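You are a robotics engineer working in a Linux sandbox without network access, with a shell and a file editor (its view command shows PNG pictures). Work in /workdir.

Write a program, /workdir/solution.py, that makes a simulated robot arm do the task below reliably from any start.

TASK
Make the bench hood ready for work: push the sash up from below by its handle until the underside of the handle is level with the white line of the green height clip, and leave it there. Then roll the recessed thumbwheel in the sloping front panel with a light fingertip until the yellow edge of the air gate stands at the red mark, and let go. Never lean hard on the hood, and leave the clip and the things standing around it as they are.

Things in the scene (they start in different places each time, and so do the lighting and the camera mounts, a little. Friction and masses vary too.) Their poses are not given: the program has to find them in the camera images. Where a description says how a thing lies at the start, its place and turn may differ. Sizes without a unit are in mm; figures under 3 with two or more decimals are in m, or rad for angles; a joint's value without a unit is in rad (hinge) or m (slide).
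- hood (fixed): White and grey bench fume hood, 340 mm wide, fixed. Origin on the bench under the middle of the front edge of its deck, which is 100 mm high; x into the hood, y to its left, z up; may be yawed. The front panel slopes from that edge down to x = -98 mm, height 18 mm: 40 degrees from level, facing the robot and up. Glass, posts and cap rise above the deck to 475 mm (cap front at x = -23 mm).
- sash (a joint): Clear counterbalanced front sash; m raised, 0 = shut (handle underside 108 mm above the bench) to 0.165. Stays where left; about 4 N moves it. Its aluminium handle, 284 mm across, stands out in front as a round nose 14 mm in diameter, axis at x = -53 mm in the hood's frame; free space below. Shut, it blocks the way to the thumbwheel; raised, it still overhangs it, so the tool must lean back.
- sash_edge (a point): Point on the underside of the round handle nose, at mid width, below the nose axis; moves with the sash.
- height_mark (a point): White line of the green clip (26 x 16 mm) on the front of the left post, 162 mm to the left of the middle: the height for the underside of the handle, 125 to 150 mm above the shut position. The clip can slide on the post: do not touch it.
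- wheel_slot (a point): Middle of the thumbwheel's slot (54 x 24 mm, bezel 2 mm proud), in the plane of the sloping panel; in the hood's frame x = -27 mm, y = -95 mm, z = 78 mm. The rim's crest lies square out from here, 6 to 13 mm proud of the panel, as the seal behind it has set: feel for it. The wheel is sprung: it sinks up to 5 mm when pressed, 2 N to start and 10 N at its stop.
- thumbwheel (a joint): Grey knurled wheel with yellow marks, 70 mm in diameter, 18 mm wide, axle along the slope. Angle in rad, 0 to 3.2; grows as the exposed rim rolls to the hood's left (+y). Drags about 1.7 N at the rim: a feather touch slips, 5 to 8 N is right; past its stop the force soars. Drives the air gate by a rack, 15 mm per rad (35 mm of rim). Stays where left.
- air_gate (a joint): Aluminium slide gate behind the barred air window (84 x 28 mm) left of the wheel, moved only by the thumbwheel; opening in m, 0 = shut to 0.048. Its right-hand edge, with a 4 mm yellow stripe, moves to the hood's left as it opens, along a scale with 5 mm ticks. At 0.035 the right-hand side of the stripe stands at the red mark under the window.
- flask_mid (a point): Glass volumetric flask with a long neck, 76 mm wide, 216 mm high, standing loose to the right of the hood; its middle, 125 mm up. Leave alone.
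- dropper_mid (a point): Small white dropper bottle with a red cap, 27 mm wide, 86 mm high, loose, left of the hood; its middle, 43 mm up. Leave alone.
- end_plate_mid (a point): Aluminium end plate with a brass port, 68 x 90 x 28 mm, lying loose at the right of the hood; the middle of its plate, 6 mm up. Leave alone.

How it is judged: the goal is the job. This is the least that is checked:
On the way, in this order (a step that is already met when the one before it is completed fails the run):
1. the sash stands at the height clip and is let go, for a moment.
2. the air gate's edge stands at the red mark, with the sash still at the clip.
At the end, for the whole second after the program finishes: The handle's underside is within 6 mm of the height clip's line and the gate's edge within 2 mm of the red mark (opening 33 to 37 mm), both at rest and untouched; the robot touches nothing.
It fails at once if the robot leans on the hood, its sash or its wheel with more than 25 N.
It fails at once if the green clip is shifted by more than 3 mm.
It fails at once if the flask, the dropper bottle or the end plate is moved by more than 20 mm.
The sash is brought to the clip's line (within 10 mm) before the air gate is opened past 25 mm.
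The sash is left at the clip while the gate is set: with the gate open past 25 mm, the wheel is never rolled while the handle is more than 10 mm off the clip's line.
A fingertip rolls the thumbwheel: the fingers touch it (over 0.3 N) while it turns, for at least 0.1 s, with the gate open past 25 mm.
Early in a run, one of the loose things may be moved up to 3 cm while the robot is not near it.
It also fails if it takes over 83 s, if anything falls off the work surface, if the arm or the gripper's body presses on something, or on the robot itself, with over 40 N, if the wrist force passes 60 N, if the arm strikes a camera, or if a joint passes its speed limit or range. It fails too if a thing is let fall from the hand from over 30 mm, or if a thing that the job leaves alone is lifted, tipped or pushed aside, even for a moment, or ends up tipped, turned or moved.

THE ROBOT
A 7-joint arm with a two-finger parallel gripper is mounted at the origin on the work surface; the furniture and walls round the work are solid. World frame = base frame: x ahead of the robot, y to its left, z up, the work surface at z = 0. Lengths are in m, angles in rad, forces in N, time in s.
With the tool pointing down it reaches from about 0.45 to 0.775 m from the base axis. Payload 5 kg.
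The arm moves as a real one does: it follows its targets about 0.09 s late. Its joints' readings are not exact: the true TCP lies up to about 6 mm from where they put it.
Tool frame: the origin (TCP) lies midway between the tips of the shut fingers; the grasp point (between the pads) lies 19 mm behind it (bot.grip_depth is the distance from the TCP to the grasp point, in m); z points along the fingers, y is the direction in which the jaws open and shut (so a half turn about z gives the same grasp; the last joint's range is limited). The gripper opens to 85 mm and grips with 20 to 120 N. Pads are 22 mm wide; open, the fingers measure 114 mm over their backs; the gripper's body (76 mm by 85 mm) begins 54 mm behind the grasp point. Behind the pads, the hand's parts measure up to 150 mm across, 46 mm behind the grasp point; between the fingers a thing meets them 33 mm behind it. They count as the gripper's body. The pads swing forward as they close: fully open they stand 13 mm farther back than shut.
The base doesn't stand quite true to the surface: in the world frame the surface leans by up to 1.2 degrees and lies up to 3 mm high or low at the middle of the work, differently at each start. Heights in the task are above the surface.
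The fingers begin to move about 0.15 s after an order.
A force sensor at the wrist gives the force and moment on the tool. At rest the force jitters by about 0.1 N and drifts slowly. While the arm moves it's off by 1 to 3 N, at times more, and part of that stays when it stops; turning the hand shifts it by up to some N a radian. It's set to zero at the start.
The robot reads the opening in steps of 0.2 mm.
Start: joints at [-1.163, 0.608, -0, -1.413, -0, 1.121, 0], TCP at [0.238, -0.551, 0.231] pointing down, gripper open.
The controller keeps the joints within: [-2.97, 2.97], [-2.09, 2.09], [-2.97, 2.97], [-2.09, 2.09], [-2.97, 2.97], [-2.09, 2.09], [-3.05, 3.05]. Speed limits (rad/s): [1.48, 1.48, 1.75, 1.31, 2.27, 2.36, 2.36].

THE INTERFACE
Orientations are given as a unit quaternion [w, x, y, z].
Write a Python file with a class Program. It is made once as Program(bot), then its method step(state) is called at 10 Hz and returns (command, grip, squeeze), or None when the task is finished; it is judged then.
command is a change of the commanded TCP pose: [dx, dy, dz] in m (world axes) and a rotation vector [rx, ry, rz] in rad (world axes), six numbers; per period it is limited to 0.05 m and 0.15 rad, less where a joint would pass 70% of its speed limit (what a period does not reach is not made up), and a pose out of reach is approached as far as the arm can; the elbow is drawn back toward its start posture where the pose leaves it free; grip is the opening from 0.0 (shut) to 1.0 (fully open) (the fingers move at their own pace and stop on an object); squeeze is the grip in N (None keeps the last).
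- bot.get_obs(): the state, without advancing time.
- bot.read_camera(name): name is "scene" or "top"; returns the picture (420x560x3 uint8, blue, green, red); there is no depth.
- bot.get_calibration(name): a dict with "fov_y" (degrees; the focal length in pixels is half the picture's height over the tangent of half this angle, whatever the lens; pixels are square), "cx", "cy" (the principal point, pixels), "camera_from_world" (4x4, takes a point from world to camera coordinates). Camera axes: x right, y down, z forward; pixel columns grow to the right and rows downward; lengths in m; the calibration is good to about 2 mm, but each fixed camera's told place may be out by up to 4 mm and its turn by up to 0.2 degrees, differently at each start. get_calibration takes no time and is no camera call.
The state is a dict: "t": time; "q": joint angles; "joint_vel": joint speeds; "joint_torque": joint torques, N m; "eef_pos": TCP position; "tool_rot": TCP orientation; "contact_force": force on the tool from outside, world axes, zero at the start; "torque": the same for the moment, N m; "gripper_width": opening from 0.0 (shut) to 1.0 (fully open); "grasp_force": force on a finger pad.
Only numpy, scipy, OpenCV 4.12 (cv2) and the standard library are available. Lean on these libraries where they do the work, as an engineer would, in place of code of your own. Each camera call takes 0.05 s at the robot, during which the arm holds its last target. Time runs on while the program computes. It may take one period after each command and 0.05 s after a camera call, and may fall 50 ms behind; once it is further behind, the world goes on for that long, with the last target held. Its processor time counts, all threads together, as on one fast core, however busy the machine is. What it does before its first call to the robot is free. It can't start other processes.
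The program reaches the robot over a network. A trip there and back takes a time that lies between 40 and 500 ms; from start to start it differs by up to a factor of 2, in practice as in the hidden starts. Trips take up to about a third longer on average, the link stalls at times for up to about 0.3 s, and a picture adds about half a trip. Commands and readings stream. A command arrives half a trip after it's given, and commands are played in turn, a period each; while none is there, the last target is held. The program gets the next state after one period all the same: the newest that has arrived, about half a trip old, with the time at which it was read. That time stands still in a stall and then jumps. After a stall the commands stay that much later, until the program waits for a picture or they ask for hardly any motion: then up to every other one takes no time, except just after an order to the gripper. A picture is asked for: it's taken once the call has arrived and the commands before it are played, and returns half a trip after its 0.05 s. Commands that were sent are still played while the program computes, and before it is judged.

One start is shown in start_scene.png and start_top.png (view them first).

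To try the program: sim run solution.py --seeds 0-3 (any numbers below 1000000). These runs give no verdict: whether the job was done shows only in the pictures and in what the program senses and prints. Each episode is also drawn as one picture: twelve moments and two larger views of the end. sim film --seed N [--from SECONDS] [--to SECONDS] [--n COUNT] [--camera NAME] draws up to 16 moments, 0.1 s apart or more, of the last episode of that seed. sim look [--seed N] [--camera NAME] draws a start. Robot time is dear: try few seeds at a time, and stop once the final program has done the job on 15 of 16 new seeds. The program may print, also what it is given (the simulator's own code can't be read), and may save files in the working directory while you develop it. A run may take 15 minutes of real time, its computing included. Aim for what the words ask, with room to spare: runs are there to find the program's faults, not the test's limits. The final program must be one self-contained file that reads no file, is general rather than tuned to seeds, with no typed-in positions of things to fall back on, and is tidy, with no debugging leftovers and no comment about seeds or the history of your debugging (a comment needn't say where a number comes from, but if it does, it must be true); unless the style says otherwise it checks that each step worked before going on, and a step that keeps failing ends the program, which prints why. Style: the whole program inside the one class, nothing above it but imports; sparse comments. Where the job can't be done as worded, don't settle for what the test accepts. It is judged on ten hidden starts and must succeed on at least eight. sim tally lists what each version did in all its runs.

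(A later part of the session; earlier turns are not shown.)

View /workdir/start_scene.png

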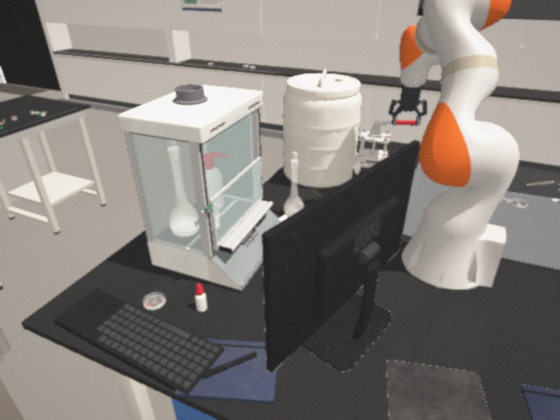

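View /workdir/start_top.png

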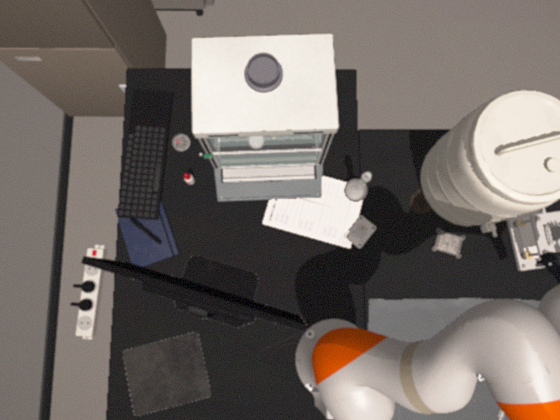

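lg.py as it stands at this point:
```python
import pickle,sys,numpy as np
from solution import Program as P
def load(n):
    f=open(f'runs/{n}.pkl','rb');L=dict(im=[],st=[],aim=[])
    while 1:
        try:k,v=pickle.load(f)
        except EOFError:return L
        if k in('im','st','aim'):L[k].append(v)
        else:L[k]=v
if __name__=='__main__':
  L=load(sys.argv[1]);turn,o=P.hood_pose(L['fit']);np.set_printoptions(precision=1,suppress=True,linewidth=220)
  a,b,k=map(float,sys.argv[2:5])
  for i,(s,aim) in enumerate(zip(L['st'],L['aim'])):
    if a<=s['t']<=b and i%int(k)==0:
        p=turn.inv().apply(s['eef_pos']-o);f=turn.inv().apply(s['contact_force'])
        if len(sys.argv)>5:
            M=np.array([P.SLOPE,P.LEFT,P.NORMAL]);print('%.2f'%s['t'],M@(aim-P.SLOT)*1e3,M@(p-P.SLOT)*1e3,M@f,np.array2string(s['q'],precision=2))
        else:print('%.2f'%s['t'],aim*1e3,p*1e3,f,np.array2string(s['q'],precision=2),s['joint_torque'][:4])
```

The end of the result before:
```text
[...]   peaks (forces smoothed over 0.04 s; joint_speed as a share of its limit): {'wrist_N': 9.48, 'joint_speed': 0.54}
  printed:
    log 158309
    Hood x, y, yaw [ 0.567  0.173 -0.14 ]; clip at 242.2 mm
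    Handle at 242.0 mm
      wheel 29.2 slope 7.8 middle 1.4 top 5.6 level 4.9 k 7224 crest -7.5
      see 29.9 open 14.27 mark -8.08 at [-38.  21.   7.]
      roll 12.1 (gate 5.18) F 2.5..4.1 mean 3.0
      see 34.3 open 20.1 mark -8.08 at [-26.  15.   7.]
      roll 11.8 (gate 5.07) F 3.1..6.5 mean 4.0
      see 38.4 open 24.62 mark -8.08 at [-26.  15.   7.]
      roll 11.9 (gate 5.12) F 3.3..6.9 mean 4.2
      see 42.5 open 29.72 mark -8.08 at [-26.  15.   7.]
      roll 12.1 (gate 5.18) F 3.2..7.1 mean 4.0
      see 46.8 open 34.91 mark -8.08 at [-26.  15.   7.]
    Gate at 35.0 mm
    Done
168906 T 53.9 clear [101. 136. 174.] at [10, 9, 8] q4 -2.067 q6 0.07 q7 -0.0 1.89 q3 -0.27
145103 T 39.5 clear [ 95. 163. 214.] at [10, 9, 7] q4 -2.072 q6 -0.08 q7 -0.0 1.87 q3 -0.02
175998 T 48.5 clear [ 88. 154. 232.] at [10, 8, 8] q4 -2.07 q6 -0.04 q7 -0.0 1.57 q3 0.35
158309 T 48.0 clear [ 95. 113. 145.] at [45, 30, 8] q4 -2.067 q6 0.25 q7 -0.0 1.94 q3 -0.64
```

```bash
cd /workdir; cat > a5.py <<'E'
from lg import *;import cv2,glob
from scipy.ndimage import gaussian_filter1d as G
R=[];out=[]
for f in sorted(glob.glob('runs/*.pkl')):
    L=load(f[5:-4]);p=P.__new__(P);p.cal=L['cal'];p.fit=L['fit']
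    I=[i.astype(np.float32) for n,t,i in L['im'] if n=='top'][1:]
    y,s=np.arange(.16,-.14,-.00025),np.arange(.015,-.04,-.00025);pts=P.SLOT*[1,0,1]+y[:,None]*P.LEFT+s[:,None,None]*P.SLOPE
    a=p.sample('top',I[-1],pts);R.append(np.clip(a*150/np.percentile(a,70),0,255).astype(np.uint8)[::2,::2])
    g=a.mean(2)
    def cen(pr,y0,w):
        m=abs(y-y0)<w;q=pr[m]-np.median(pr[abs(y-y0)<2*w]);q=np.clip(q-.35*q.max(),0,None);return q@y[m]/q.sum()*1e3
    r=(s<.003)&(s>-.004);r2=(s<-.002)&(s>-.012)
    d=G(g[r2].mean(0),2,order=1)
    out.append([cen((a[...,2]-a[...,:2].mean(2))[(s<-.017)&(s>-.03)].mean(0),-.008,.006),cen(-g[r].mean(0),.095,.016),cen((a[...,1]-a[...,[0,2]].mean(2))[r].mean(0),.125,.012),cen(-g[r2].mean(0),.044,.005),cen(d,-.045,.004)]);print(f,np.round(out[-1],2),round(p.fit[2],3))
print(np.std(out,0).round(2));print(np.corrcoef(np.array(out).T).round(2))
R+=[R[0]*0]*(len(R)%2);cv2.imwrite('m1.png',cv2.resize(np.vstack([np.hstack(R[i:i+2]) for i in range(0,len(R),2)]),None,fx=1.5,fy=1.5))
E
python3 a5.py
```

View /workdir/m1.png

```text
runs/145103.pkl [ -8.57  94.6  124.77  44.12 -46.26] -0.039
runs/145906.pkl [ -7.45  94.61 124.81  44.11 -45.92] -0.084
runs/158309.pkl [ -8.24  93.62 123.8   43.44 -45.81] -0.14
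runs/165246.pkl [ -8.1   94.49 124.78  48.37 -45.44] 0.131
runs/167005.pkl [ -8.16  94.   124.94  44.98 -47.64] 0.081
runs/168906.pkl [ -6.97  94.5  124.76  43.58 -46.38] -0.129
runs/172431.pkl [ -7.1   95.84 125.1   44.8  -45.27] 0.026
runs/174636.pkl [ -8.16  93.82 124.59  43.69 -46.92] -0.148
runs/175998.pkl [ -7.74  94.05 124.06  44.4  -46.29] 0.081
runs/178839.pkl [ -7.78  94.45 124.88  41.61 -43.62] -0.123
[0.5  0.58 0.38 1.62 1.02]
[[ 1.    0.57  0.31 -0.14  0.22]
 [ 0.57  1.    0.68  0.16  0.39]
 [ 0.31  0.68  1.    0.14  0.12]
 [-0.14  0.16  0.14  1.   -0.25]
 [ 0.22  0.39  0.12 -0.25  1.  ]]
```

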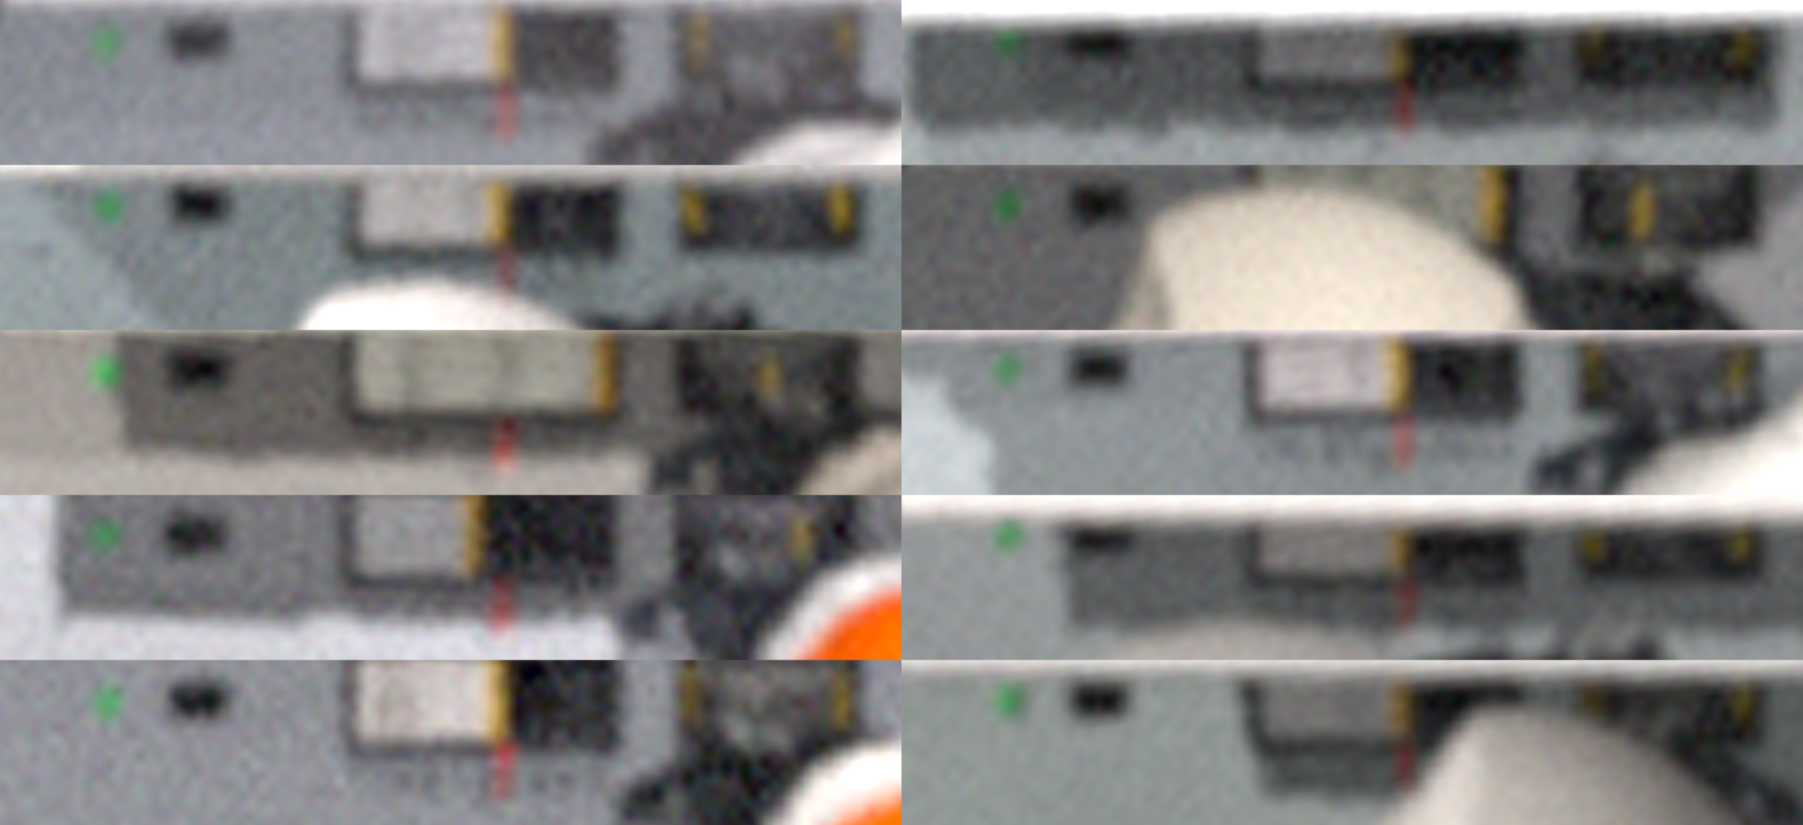

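```bash
cd /workdir; cat solution.py; python3 -m pyflakes solution.py 2>&1 | head
```

```text
import cv2
import numpy as np
from scipy.ndimage import gaussian_filter1d, map_coordinates
from scipy.optimize import least_squares
from scipy.spatial.transform import Rotation as Rot


class Program:
    """Raises the hood's sash to the clip, then rolls the air gate to the red mark.

    Points are in the hood's frame unless they are named world. The steps are
    generators that yield one command per period.
    """

    class Failed(Exception):
        pass

    DT = 0.1
    SHOULDER = np.array([0.0, 0.0, 0.36])
    WRIST_TO_TCP = 0.2993
    WRIST_REACH_MIN = 0.42  # the elbow's limit is met at 0.412
    WRIST_SHADE = 0.103  # the wrist hides what lies this near its centre
    TIP_HALF = np.array([0.011, 0.008])

    NOSE_X, NOSE_R = -0.053, 0.007
    SLOT = np.array([-0.027, -0.095, 0.0775])
    WHEEL_R = 0.035
    GATE_GOAL, GATE_PER_RIM, STRIPE = 0.035, 15 / 35, 0.004
    STROKE = 0.015
    LEFT = np.array([0.0, 1.0, 0.0])
    UP = np.array([0.0, 0.0, 1.0])
    SLOPE = np.array([0.766, 0.0, 0.643])
    NORMAL = np.array([-0.643, 0.0, 0.766])

    # Edges of the hood as each camera sees them, in mm. Kind: 1 = lighter to the
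    # right of the direction of travel, 0 = either way, 2 = a dark line.
    EDGES = {
        "top": [
            ((-20, 170, 469.5), (224, 170, 469.5), 1),
            ((221.3, 173, 469.5), (221.3, -173, 469.5), 1),
            ((224, -170, 469.5), (-20, -170, 469.5), 1),
            ((-17.3, -173, 469.5), (-17.3, 173, 469.5), 1),
            ((-98, 170.4, 17), (0, 170.4, 100), 1),
            ((-98, 30, 17), (-98, 170.4, 17), 1),
            ((-98, -170.4, 17), (-98, -100, 17), 0),
            ((-30, -170.4, 75), (-98, -170.4, 17), 0),
        ],
        "scene": [
            ((-8.9, 161.4, 290), (-8.9, 161.4, 425), 2),
            ((-8.9, 161.4, 120), (-8.9, 161.4, 220), 2),
            ((-80, 170.4, 11.2), (210, 170.4, 11.2), 1),
            ((209.7, 170.4, 12), (209.7, 170.4, 95), 1),
            ((-20, 172.7, 435.1), (-20, -172.7, 435.1), 0),
            ((224, 172.7, 435.1), (20, 172.7, 435.1), 0),
            ((221.3, 173, 469.5), (221.3, 0, 469.5), 0),
            ((-17.3, 173, 469.5), (-17.3, -173, 469.5), 0),
            ((-20, 170, 469.5), (224, 170, 469.5), 0),
            ((-98, 170.4, 17), (0, 170.4, 100), 0),
        ],
    }
    CAP_TOP, CAP_SIZE, CAP_MID_X = 0.47, (0.24, 0.34), 0.102
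    # Spread of: hood x, y, yaw; bench height and lean; each camera's place and turn.
    SPREAD = np.array([1, 1, 1, 0.002, 0.009, 0.009] + ([0.0025] * 3 + [0.002] * 3) * 2)

    def __init__(self, bot):
        self.bot = bot
        self.cal = {name: bot.get_calibration(name) for name in self.EDGES}
        self.state = self.aim = self.mark = None
        self.bias = np.zeros(3)
        self.press = 6.0
        self.job = self.run()

    def step(self, state):
        self.state = state
        try:
            return next(self.job), 0.0, 40.0
        except StopIteration:
            return None

    def run(self):
        try:
            self.find_hood()
            yield from self.travel()
            yield from self.raise_sash()
            yield from self.reach_wheel()
            yield from self.gauge_wheel()
            yield from self.set_gate()
            if abs(self.sash_gap()) > 0.005:
                raise self.Failed("the sash has left the clip's line")
            yield from self.move(self.aim + 0.012 * self.UP)
            print("Done")
        except self.Failed as error:
            print("Stopped:", error)
            if self.aim is not None:
                yield from self.move(self.aim - [0.012, 0, 0])
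        if self.aim is not None:
            yield from self.settle()

    # ---- vision ----

    def picture(self, name):
        return self.bot.read_camera(name).astype(np.float32)

    def focal(self, name):
        return 210 / np.tan(np.radians(self.cal[name]["fov_y"]) / 2)

    @staticmethod
    def hood_pose(fit):
        turn = Rot.from_rotvec([fit[4], fit[5], 0]) * Rot.from_rotvec([0, 0, fit[2]])
        height = fit[3] + fit[4] * (fit[1] - 0.1) - fit[5] * (fit[0] - 0.55)
        return turn, np.array([fit[0], fit[1], height])

    def project(self, name, points, fit=None):
        fit = self.fit if fit is None else fit
        turn, origin = self.hood_pose(fit)
        cal = self.cal[name]
        told = np.asarray(cal["camera_from_world"])
        error = fit[6:12] if name == "top" else fit[12:18]
        p = (np.asarray(points) @ turn.as_matrix().T + origin) @ told[:3, :3].T + told[:3, 3]
        p = p @ Rot.from_rotvec(error[3:]).as_matrix().T + error[:3]
        return p[..., :2] / p[..., 2:] * self.focal(name) + [cal["cx"] - 0.28, cal["cy"] - 0.28]

    def sample(self, name, image, points):
        uv = self.project(name, points).astype(np.float32)
        return cv2.remap(image, uv[..., 0], uv[..., 1], cv2.INTER_CUBIC)

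    def find_cap(self, image):
        """Rough hood pose from the bright rectangle of its cap, seen from above."""
        cal = self.cal["top"]
        camera = np.linalg.inv(cal["camera_from_world"])
        grey = cv2.morphologyEx(image.min(2), cv2.MORPH_OPEN, np.ones((7, 7)))
        found = []
        for level in range(110, 230, 15):
            mask = (grey > level).astype(np.uint8)
            for outline in cv2.findContours(mask, cv2.RETR_EXTERNAL, cv2.CHAIN_APPROX_NONE)[0]:
                if len(outline) < 200:
                    continue
                xy = (outline[:, 0] - [cal["cx"], cal["cy"]]) / self.focal("top")
                rays = np.c_[xy, np.ones(len(xy))] @ camera[:3, :3].T
                flat = camera[:3, 3] + rays * (self.CAP_TOP - camera[2, 3]) / rays[:, 2:]
                flat = flat[:, :2].astype(np.float32)
                middle, (depth, width), angle = cv2.minAreaRect(flat)
                if depth > width:
                    depth, width, angle = width, depth, angle + 90
                misfit = np.abs(np.subtract((depth, width), self.CAP_SIZE)).sum()
                misfit += 0.3 * (1 - cv2.contourArea(flat) / (depth * width))
                yaw = np.radians((angle + 90) % 180 - 90)
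                ahead = np.array([np.cos(yaw), np.sin(yaw)])
                # The cap's far edge may lie outside the picture, so go by the near one.
                front = np.array(middle) - depth / 2 * ahead
                found.append((misfit, *(front + (self.CAP_SIZE[0] / 2 - self.CAP_MID_X) * ahead), yaw))
        if not found or min(found)[0] > 0.08:
            raise self.Failed("the hood's cap is not in view")
        return np.r_[min(found)[1:], np.zeros(15)]

    def match_edges(self, name, grey, points, reach):
        """For each model point: the nearby image edge, its normal and whether it is clear."""
        pixels = self.project(name, points)
        along = pixels[:, -1] - pixels[:, 0]
        normals = (along[:, ::-1] * [-1, 1] / np.linalg.norm(along, axis=1, keepdims=True))[:, None]
        offsets = np.arange(-reach - 1, reach + 1.01, 0.25)
        at = pixels[:, :, None] + offsets[:, None] * normals[:, :, None]
        profile = map_coordinates(grey, [at[..., 1], at[..., 0]], mode="nearest")
        rise = profile[..., 6:-2] - profile[..., 2:-6]
        dip = profile[..., 8:] + profile[..., :-8] - 2 * profile[..., 4:-4]
        kinds = np.array([edge[2] for edge in self.EDGES[name]])[:, None, None]
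        score = np.choose(kinds, [np.abs(rise), rise, dip])
        best = score.argmax(-1)
        clear = (best > 0) & (best < score.shape[-1] - 1) & (score.max(-1) > 7)
        return pixels + offsets[4:-4][best][..., None] * normals, normals, clear

    def find_hood(self):
        images = {name: self.picture(name) for name in self.EDGES}
        self.fit = self.find_cap(images["top"])
        share = np.linspace(0.08, 0.92, 24)[:, None]
        points = {name: np.array([a + share * np.subtract(b, a) for a, b, _ in edges]) / 1000
                  for name, edges in self.EDGES.items()}

        def misses(fit):
            return np.concatenate([
                (((self.project(name, points[name], fit) - seen) * normals).sum(-1) * clear).ravel()
                for name, (seen, normals, clear) in matches.items()])

        def residuals(fit):
            miss = misses(fit)
            return np.r_[0.5 * np.sign(miss) * np.sqrt(np.log1p(4 * miss ** 2)), fit[3:] / self.SPREAD[3:]]

        for reach in (7, 4, 2.5, 1.5):
            matches = {name: self.match_edges(name, images[name].mean(2), points[name], reach)
                       for name in self.EDGES}
            self.fit = least_squares(residuals, self.fit, x_scale=np.minimum(self.SPREAD, 0.01), max_nfev=10).x
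        clear = np.concatenate([match[2].ravel() for match in matches.values()])
        if np.mean(clear & (np.abs(misses(self.fit)) < 0.7)) < 0.6:
            raise self.Failed("the hood's outline does not fit the pictures")
        self.turn, self.origin = self.hood_pose(self.fit)
        self.clip_height = self.see_clip(images["scene"])
        self.sash_height = self.see_sash(images["scene"])
        print(f"Hood x, y, yaw {self.fit[:3].round(3)}; clip at {self.clip_height * 1000:.1f} mm")

    def see_clip(self, image):
        """Height of the clip's white line."""
        x, z = np.meshgrid(np.arange(-0.045, 0.025, 0.0005), np.arange(0.2, 0.29, 0.0005))
        patch = self.sample("scene", image, np.dstack([x, np.full_like(x, 0.162), z]))
        green = (patch[..., 1] - patch[..., [0, 2]].max(2)) / (patch.mean(2) + 20)
        if green.max() < 0.1:
            raise self.Failed("the green clip is not in view")
        weight = np.clip(green / green.max() - 0.2, 0, 0.3)
        blobs = cv2.connectedComponents((weight > 0).astype(np.uint8))[1]
        weight *= blobs == blobs.flat[green.argmax()]
        return np.average(z, weights=weight) - 0.001  # the clip's top face shows greenest

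    def see_sash(self, image):
        """Height of the handle's underside, from the black cap on its left end."""
        step = 0.00025
        x, z = np.meshgrid(np.arange(-0.044, -0.024, 0.001), np.arange(0.095, 0.3, step))
        shade = self.sample("scene", image.mean(2), np.dstack([x, np.full_like(x, 0.142), z])).mean(1)
        smooth = np.log(gaussian_filter1d(shade, 6) + 10)
        span = 44
        dark = np.minimum(smooth[2 * span:], smooth[:-2 * span]) - smooth[span:-span]
        if dark.max() < 0.15:
            raise self.Failed("the sash's handle is not in view")
        middle = dark.argmax() + span
        rise = gaussian_filter1d(shade, 3, order=1)
        lower = middle - span + rise[middle - span:middle].argmin()
        upper = middle + rise[middle:middle + span].argmax()
        return (z[lower, 0] + z[upper, 0]) / 2 - 0.0078

    def sash_gap(self):
        self.sash_height = self.see_sash(self.picture("scene"))
        return self.clip_height - self.sash_height

    def see_gate(self):
        """Opening of the gate from its yellow stripe and the red mark, or None if hidden."""
        y, s = np.arange(-0.047, 0.025, 0.00025), np.arange(-0.03, 0.012, 0.001)
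        points = self.SLOT * [1, 0, 1] + y[:, None] * self.LEFT + s[:, None, None] * self.SLOPE
        patch = self.sample("top", self.picture("top"), points)

        def line(rows, colour, ground):
            """Place and strength of a coloured line, with the light's tint taken out."""
            own, other = (rows @ colour).mean(0), (rows @ ground).mean(0)
            profile = gaussian_filter1d(own - other * np.median(own / (other + 1e-3)), 3)
            weight = np.clip(profile - 0.35 * profile.max(), 0, None) * (np.abs(y - y[profile.argmax()]) < 0.006)
            return (weight @ y) / (weight.sum() + 1e-9), profile.max()

        stripe, yellowness = line(patch[(s > -0.014) & (s < self.gate_top)], [0, 0.5, 0.5], [1, 0, 0])
        mark, redness = line(patch[s < -0.017], [0, 0, 1], [0.5, 0.5, 0])
        if self.mark is None and redness > 8:
            self.mark = mark
        if yellowness < 8 or self.mark is None:
            return None
        return self.GATE_GOAL + stripe - self.STRIPE / 2 - self.mark

    # ---- motion ----

    def to_hood(self, world):
        return self.turn.inv().apply(world - self.origin)

    def tcp(self):
        return self.to_hood(self.state["eef_pos"])

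    def tool(self):
        return self.turn.inv() * Rot.from_quat(self.state["tool_rot"], scalar_first=True)

    def force(self):
        return self.turn.inv().apply(self.state["contact_force"]) - self.bias

    def command(self, point, turn=None):
        turn = self.aim_turn if turn is None else turn
        change = self.turn.apply([point - self.aim, (turn * self.aim_turn.inv()).as_rotvec()])
        self.aim, self.aim_turn = point, turn
        return change.ravel()

    @staticmethod
    def ease(share):
        return (1 - np.cos(np.pi * np.clip(share, 0, 1))) / 2

    def shares(self, seconds):
        count = int(np.ceil(seconds / self.DT)) + 1
        return self.ease(np.arange(1, count + 1) / count)

    def move(self, point, turn=None, speed=0.12, limit=np.inf):
        """A straight move, bowed outwards where it would fold the elbow to its limit."""
        start, first = self.aim, self.aim_turn
        swing = np.zeros(3) if turn is None else (turn * first.inv()).as_rotvec()
        for share in self.shares(max(np.linalg.norm(point - start) / speed, np.linalg.norm(swing) / 0.4)):
            if np.linalg.norm(self.force()) > limit:
                raise self.Failed("the hand met something on its way")
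            way, way_turn = start + share * (point - start), Rot.from_rotvec(share * swing) * first
            arm = self.wrists(way, way_turn) - self.to_hood(self.SHOULDER)
            bow = max((self.WRIST_REACH_MIN - 0.002) / np.linalg.norm(arm) - 1, 0) * arm
            yield self.command(way + bow, way_turn)

    def hold(self, periods):
        for _ in range(periods):
            yield np.zeros(6)

    def settle(self):
        """Waits until fresh readings show the arm at rest."""
        still = 0
        for _ in range(30):
            time, point = self.state["t"], self.tcp()
            yield np.zeros(6)
            if self.state["t"] > time:
                still = still + 1 if np.linalg.norm(self.tcp() - point) < 0.00012 else 0
                if still >= (1 if np.linalg.norm(self.tcp() - self.aim) < 0.0003 else 5):
                    return

    def arrive(self):
        """In free space: makes up what the arm did not reach, then zeroes the force."""
        goal, turn = self.aim, self.aim_turn
        for _ in range(4):
            yield from self.settle()
            short, askew = np.linalg.norm(self.tcp() - goal), (turn * self.tool().inv()).magnitude()
            if short > 0.0003 or askew > 0.01:
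                self.aim, self.aim_turn = self.tcp(), self.tool()
            if short < 0.001 and askew < 0.01:
                self.bias = self.bias + self.force()
                return
            yield from self.move(goal, turn, speed=0.05)
        raise self.Failed("the arm cannot reach its pose at the hood")

    def wrists(self, points, turn):
        return np.asarray(points) - turn.apply([0, 0, self.WRIST_TO_TCP])

    def within_reach(self, wrists):
        return np.linalg.norm(wrists - self.to_hood(self.SHOULDER), axis=-1) > self.WRIST_REACH_MIN

    def leaning(self, pitch, least, points):
        """Tool pitched down towards the hood, its wrist swung left only as far as the elbow
        needs: more would draw the elbow over the furniture on that side."""
        x = np.array([np.sin(pitch), 0, np.cos(pitch)])
        for lean in np.radians(np.arange(least, 50)):
            z = np.cos(lean) * np.cross(self.LEFT, x) - np.sin(lean) * self.LEFT
            turn = Rot.from_matrix(np.c_[x, np.cross(z, x), z])
            if self.within_reach(self.wrists(points, turn)).all():
                return turn
        raise self.Failed("the hood stands too near the arm")

    def travel(self):
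        """Rises above the things on the bench and swings round to the front of the hood."""
        self.aim, self.aim_turn = self.tcp(), self.tool()
        start, first = np.array(self.state["eef_pos"]), self.turn * self.aim_turn
        front = self.turn.apply([-0.16, -0.04, 0]) + self.origin
        radii = np.hypot(*start[:2]), min(np.hypot(*front[:2]), 0.44)
        bearings = np.arctan2(start[1], start[0]), np.arctan2(front[1], front[0])
        for share in np.arange(1, 45) / 44:
            rise, draw, swing = self.ease([share / 0.45, (share - 0.1) / 0.5, (share - 0.3) / 0.7])
            radius, bearing = np.interp(draw, (0, 1), radii), np.interp(swing, (0, 1), bearings)
            world = np.array([radius * np.cos(bearing), radius * np.sin(bearing), np.interp(rise, (0, 1), (start[2], 0.47))])
            yield self.command(self.to_hood(world), self.turn.inv() * Rot.from_rotvec([0, 0, bearing - bearings[0]]) * first)

    # ---- sash ----

    def lift(self, rise, speed):
        """Pushes straight up, giving way when the handle wedges against the fingers."""
        for step in rise * np.diff(self.shares(rise / speed), prepend=0):
            force = self.force()
            if np.linalg.norm(force) > 19:
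                raise self.Failed("the sash jams")
            yield self.command(self.aim + [2e-5 * min(force[0] + 7, 0), 0, step])

    def raise_sash(self):
        pitch = np.radians(58)
        face = np.array([np.sin(pitch), 0, np.cos(pitch)])

        def under(height):
            """TCP with the handle's nose lying on the side of the shut fingers."""
            nose = np.array([self.NOSE_X, -0.05, height + self.NOSE_R])
            return nose - (self.NOSE_R + self.TIP_HALF[0]) * face + 0.018 * np.cross(self.LEFT, face)

        before = under(self.sash_height) + [-0.022, 0, -0.004]
        turn = self.leaning(pitch, 0, [before, before + 0.05 * self.UP])
        yield from self.move(before + [-0.01, 0, 0.13], turn, speed=0.16, limit=15)
        for _ in range(2):
            yield from self.move(under(self.sash_height) + [-0.022, 0, -0.004], limit=15)
            yield from self.arrive()
            yield from self.move(under(self.sash_height - 0.019), speed=0.05, limit=12)
            gap = self.clip_height - self.sash_height
            if gap > 0.04:
                yield from self.lift(0.034, 0.025)
                yield from self.lift(gap - 0.034, 0.05)
            else:
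                yield from self.lift(gap, 0.025)
            for _ in range(4):
                yield from self.settle()
                gap = self.sash_gap()
                if gap < 0.0015:
                    break
                yield from self.lift(min(gap, 0.04), 0.025)
            # The touch tells how far off the arm is up the slope, where the wheel is narrow.
            self.slope_error = (self.tcp() - under(self.sash_height)) @ face
            yield from self.move(self.aim + [-0.008, 0, -0.012], speed=0.05)
            yield from self.move(self.aim + [-0.01, 0, -0.02], speed=0.08)
            gap = self.sash_gap()
            if abs(gap) < 0.004:
                print(f"Handle at {self.sash_height * 1000:.1f} mm")
                return
            if gap < 0:
                raise self.Failed("the sash went past the clip's line")
        raise self.Failed("the sash does not stay at the clip's line")

    # ---- thumbwheel ----

    def panel(self, y, height):
        """TCP for the fingertip's edge at a height over the panel, y from the slot's middle."""
        return self.base + y * self.LEFT + height * self.NORMAL

    def on_panel(self):
        point = self.tcp() - self.base
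        return point @ self.LEFT, point @ self.NORMAL

    def rim(self, y):
        """Height of the fingertip on the rim, from the crest, at y from the wheel's middle."""
        across = np.asarray(y)[..., None] + self.edge @ self.LEFT
        arc = np.sqrt(np.clip(self.WHEEL_R ** 2 - across ** 2, 0, None)) - self.WHEEL_R
        return (arc - self.edge @ self.NORMAL).max(-1)

    def load(self):
        return self.force() @ self.NORMAL

    def reach_wheel(self):
        """Comes to the wheel as steeply as the raised handle allows, one edge of the tip lowest."""
        nose = np.array([self.NOSE_X, 0, self.sash_height + self.NOSE_R]) - (self.SLOT - [0.013, 0, 0.001])
        pitch = np.arctan2(nose[2], -nose[0]) - np.arcsin(0.072 / np.hypot(nose[0], nose[2]))
        spot = self.SLOT + self.slope_error * self.SLOPE
        extremes = [spot - 0.011 * self.SLOPE - 0.015 * self.LEFT + height * self.NORMAL for height in (0.005, 0.022)]
        turn = self.leaning(min(pitch, np.radians(63)), -8, extremes)
        edge = turn.apply([[*self.TIP_HALF * [1, share], 0] for share in np.linspace(-1, 1, 33)])
        lowest = (edge @ self.NORMAL).min() * self.NORMAL + (edge @ self.SLOPE).mean() * self.SLOPE
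        self.base, self.edge = spot - lowest, edge - lowest
        ys = np.arange(-0.015, 0.0151, 0.0005)
        self.crest = ys[(self.rim(ys - 0.008) + self.rim(ys + 0.008)).argmax()]
        yield from self.move(self.panel(self.crest + 0.007, 0.02), turn, limit=12)

    def descend(self, y, load, lead):
        """Lowers the fingertip until it bears a load; returns the height at which it did and
        the stiffness there. The target leads the last reading by little, as the link may
        stall and the wheel may meet its stop at any depth."""
        height = (self.aim - self.base) @ self.NORMAL
        trace = [(0.0, self.on_panel()[1]), (self.load(), self.on_panel()[1])]
        while trace[-1][0] < load:
            if trace[-1][1] < -0.007 or self.state["t"] > 60:
                raise self.Failed("the fingertip did not find the thumbwheel")
            height = max(height - lead / 4, min(height, trace[-1][1] - lead))
            yield self.command(self.panel(y, height))
            trace.append((self.load(), self.on_panel()[1]))
        met = np.interp(load, *zip(*trace[-2:]))
        yield self.command(self.panel(y, met))
        lighter = [seen for seen in trace if seen[0] < load - 2] or trace[:1]
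        return met, (load - lighter[-1][0]) / max(lighter[-1][1] - met, 1e-4)

    def feel(self, y):
        yield from self.arrive()
        touch, _ = yield from self.descend(y, 1.3, 0.0012)
        return touch

    def gauge_wheel(self):
        """Feels both flanks of the rim for its middle, then presses to learn how it gives."""
        left_y, right_y = self.crest + 0.007, self.crest - 0.007
        left = yield from self.feel(left_y)
        yield from self.move(self.panel(left_y, left + 0.0035), speed=0.03)
        yield from self.move(self.panel(right_y, left + 0.0035), speed=0.05)
        right = yield from self.feel(right_y)
        shifts = np.arange(-0.012, 0.0121, 0.0001)
        misfit = self.rim(left_y - shifts) - self.rim(right_y - shifts) - (left - right)
        self.middle = shifts[((misfit / 0.0002) ** 2 + (shifts / 0.004) ** 2).argmin()]
        drop = self.rim(right_y - self.middle)
        self.clear = right - drop + 0.003
        yield from self.hold(3)
        yield from self.settle()
        pressed, self.stiffness = yield from self.descend(right_y, self.press - 0.5, 0.0005)
        self.level = pressed - drop
        yield from self.move(self.panel(right_y, self.clear), speed=0.03)

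    def roll(self, length):
        """One stroke over the crest under a light load."""
        start, end = self.middle + self.crest + length * np.array([-0.5, 0.5])
        yield from self.move(self.panel(start, self.clear), speed=0.08, limit=12)
        yield from self.arrive()
        yield from self.move(self.panel(start, self.level + self.rim(start - self.middle)), speed=0.014, limit=18)
        for y in np.r_[start, start, np.linspace(start, end, int(abs(length) / 0.0012) + 3), end, end]:
            load, (seen_y, seen_height) = self.load(), self.on_panel()
            if load > 18:
                raise self.Failed("the load on the thumbwheel is too high")
            if load > self.press + 3:
                self.stiffness = 10000.0
            seen_level = seen_height - self.rim(seen_y - self.middle)
            if seen_level < self.level + 0.0004:
                wanted = seen_level + (load - self.press) / np.clip(2 * self.stiffness, 6000, 16000)
                self.level += 0.25 * (wanted - self.level)
            yield self.command(self.panel(y, self.level + self.rim(y - self.middle)))
        yield from self.move(self.panel(end, self.clear), speed=0.025)

    def look_at_gate(self):
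        """Steps back just far enough for the top camera to see the gate, and reads it."""
        camera = self.to_hood(np.linalg.inv(self.cal["top"]["camera_from_world"])[:3, 3])
        spots = [(-0.005, -0.027 if self.mark is None else -0.01), (-0.02, -0.01), (-0.04, -0.01)]
        sights = [self.SLOT * [1, 0, 1] + y * self.LEFT + s * self.SLOPE - camera for y, s in spots]
        past_handle = np.array([self.NOSE_X - self.NOSE_R, 0, self.sash_height + self.NOSE_R]) - camera
        shadow = camera + past_handle * ((self.SLOT - camera) @ self.NORMAL) / (past_handle @ self.NORMAL)
        self.gate_top = max((shadow - self.SLOT) @ self.SLOPE, -0.006)
        steps = np.mgrid[0:-0.0601:-0.004, -0.03:0.0801:0.005, 0:1].reshape(3, -1).T
        steps = steps[np.linalg.norm(steps, axis=1).argsort()]
        start = self.aim
        wrists = self.wrists(start + steps, self.aim_turn)
        apart = np.min([np.linalg.norm(np.cross(wrists - camera, s), axis=1) / np.linalg.norm(s) for s in sights], 0)
        for margin in (0, 0.01):
            good = self.within_reach(wrists) & (apart > self.WRIST_SHADE + margin)
            if good.any():
                yield from self.move(start + steps[good.argmax()], speed=0.08)
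            opening = self.see_gate()
            if opening is not None:
                return opening
        raise self.Failed("the gate's stripe and the red mark are not in view")

    def set_gate(self):
        """Rolls in strokes. A pixel is as wide as the tolerance, so the readings are
        blended with the distance rolled in a Kalman filter."""
        opening, variance, idle = (yield from self.look_at_gate()), 0.0007 ** 2, 0
        while abs(self.GATE_GOAL - opening) > 0.0006:
            if self.state["t"] > 74:
                raise self.Failed(f"out of time with the gate at {opening * 1000:.1f} mm")
            length = (self.GATE_GOAL - opening) / self.GATE_PER_RIM
            length /= np.ceil(abs(length) / self.STROKE)
            yield from self.roll(length)
            expected = opening + length * self.GATE_PER_RIM
            surprise = (yield from self.look_at_gate()) - expected
            variance += 0.0003 ** 2
            if abs(surprise) > 0.002:
                variance += surprise ** 2
            idle = idle + 1 if abs(length) > 0.008 and surprise / length < -0.6 * self.GATE_PER_RIM else 0
            if idle == 3:
                raise self.Failed("the fingertip slips on the thumbwheel")
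            if idle:
                self.press = 8.0
            gain = variance / (variance + 0.0007 ** 2)
            opening, variance = expected + gain * surprise, variance * (1 - gain)
        print(f"Gate at {opening * 1000:.1f} mm")
```

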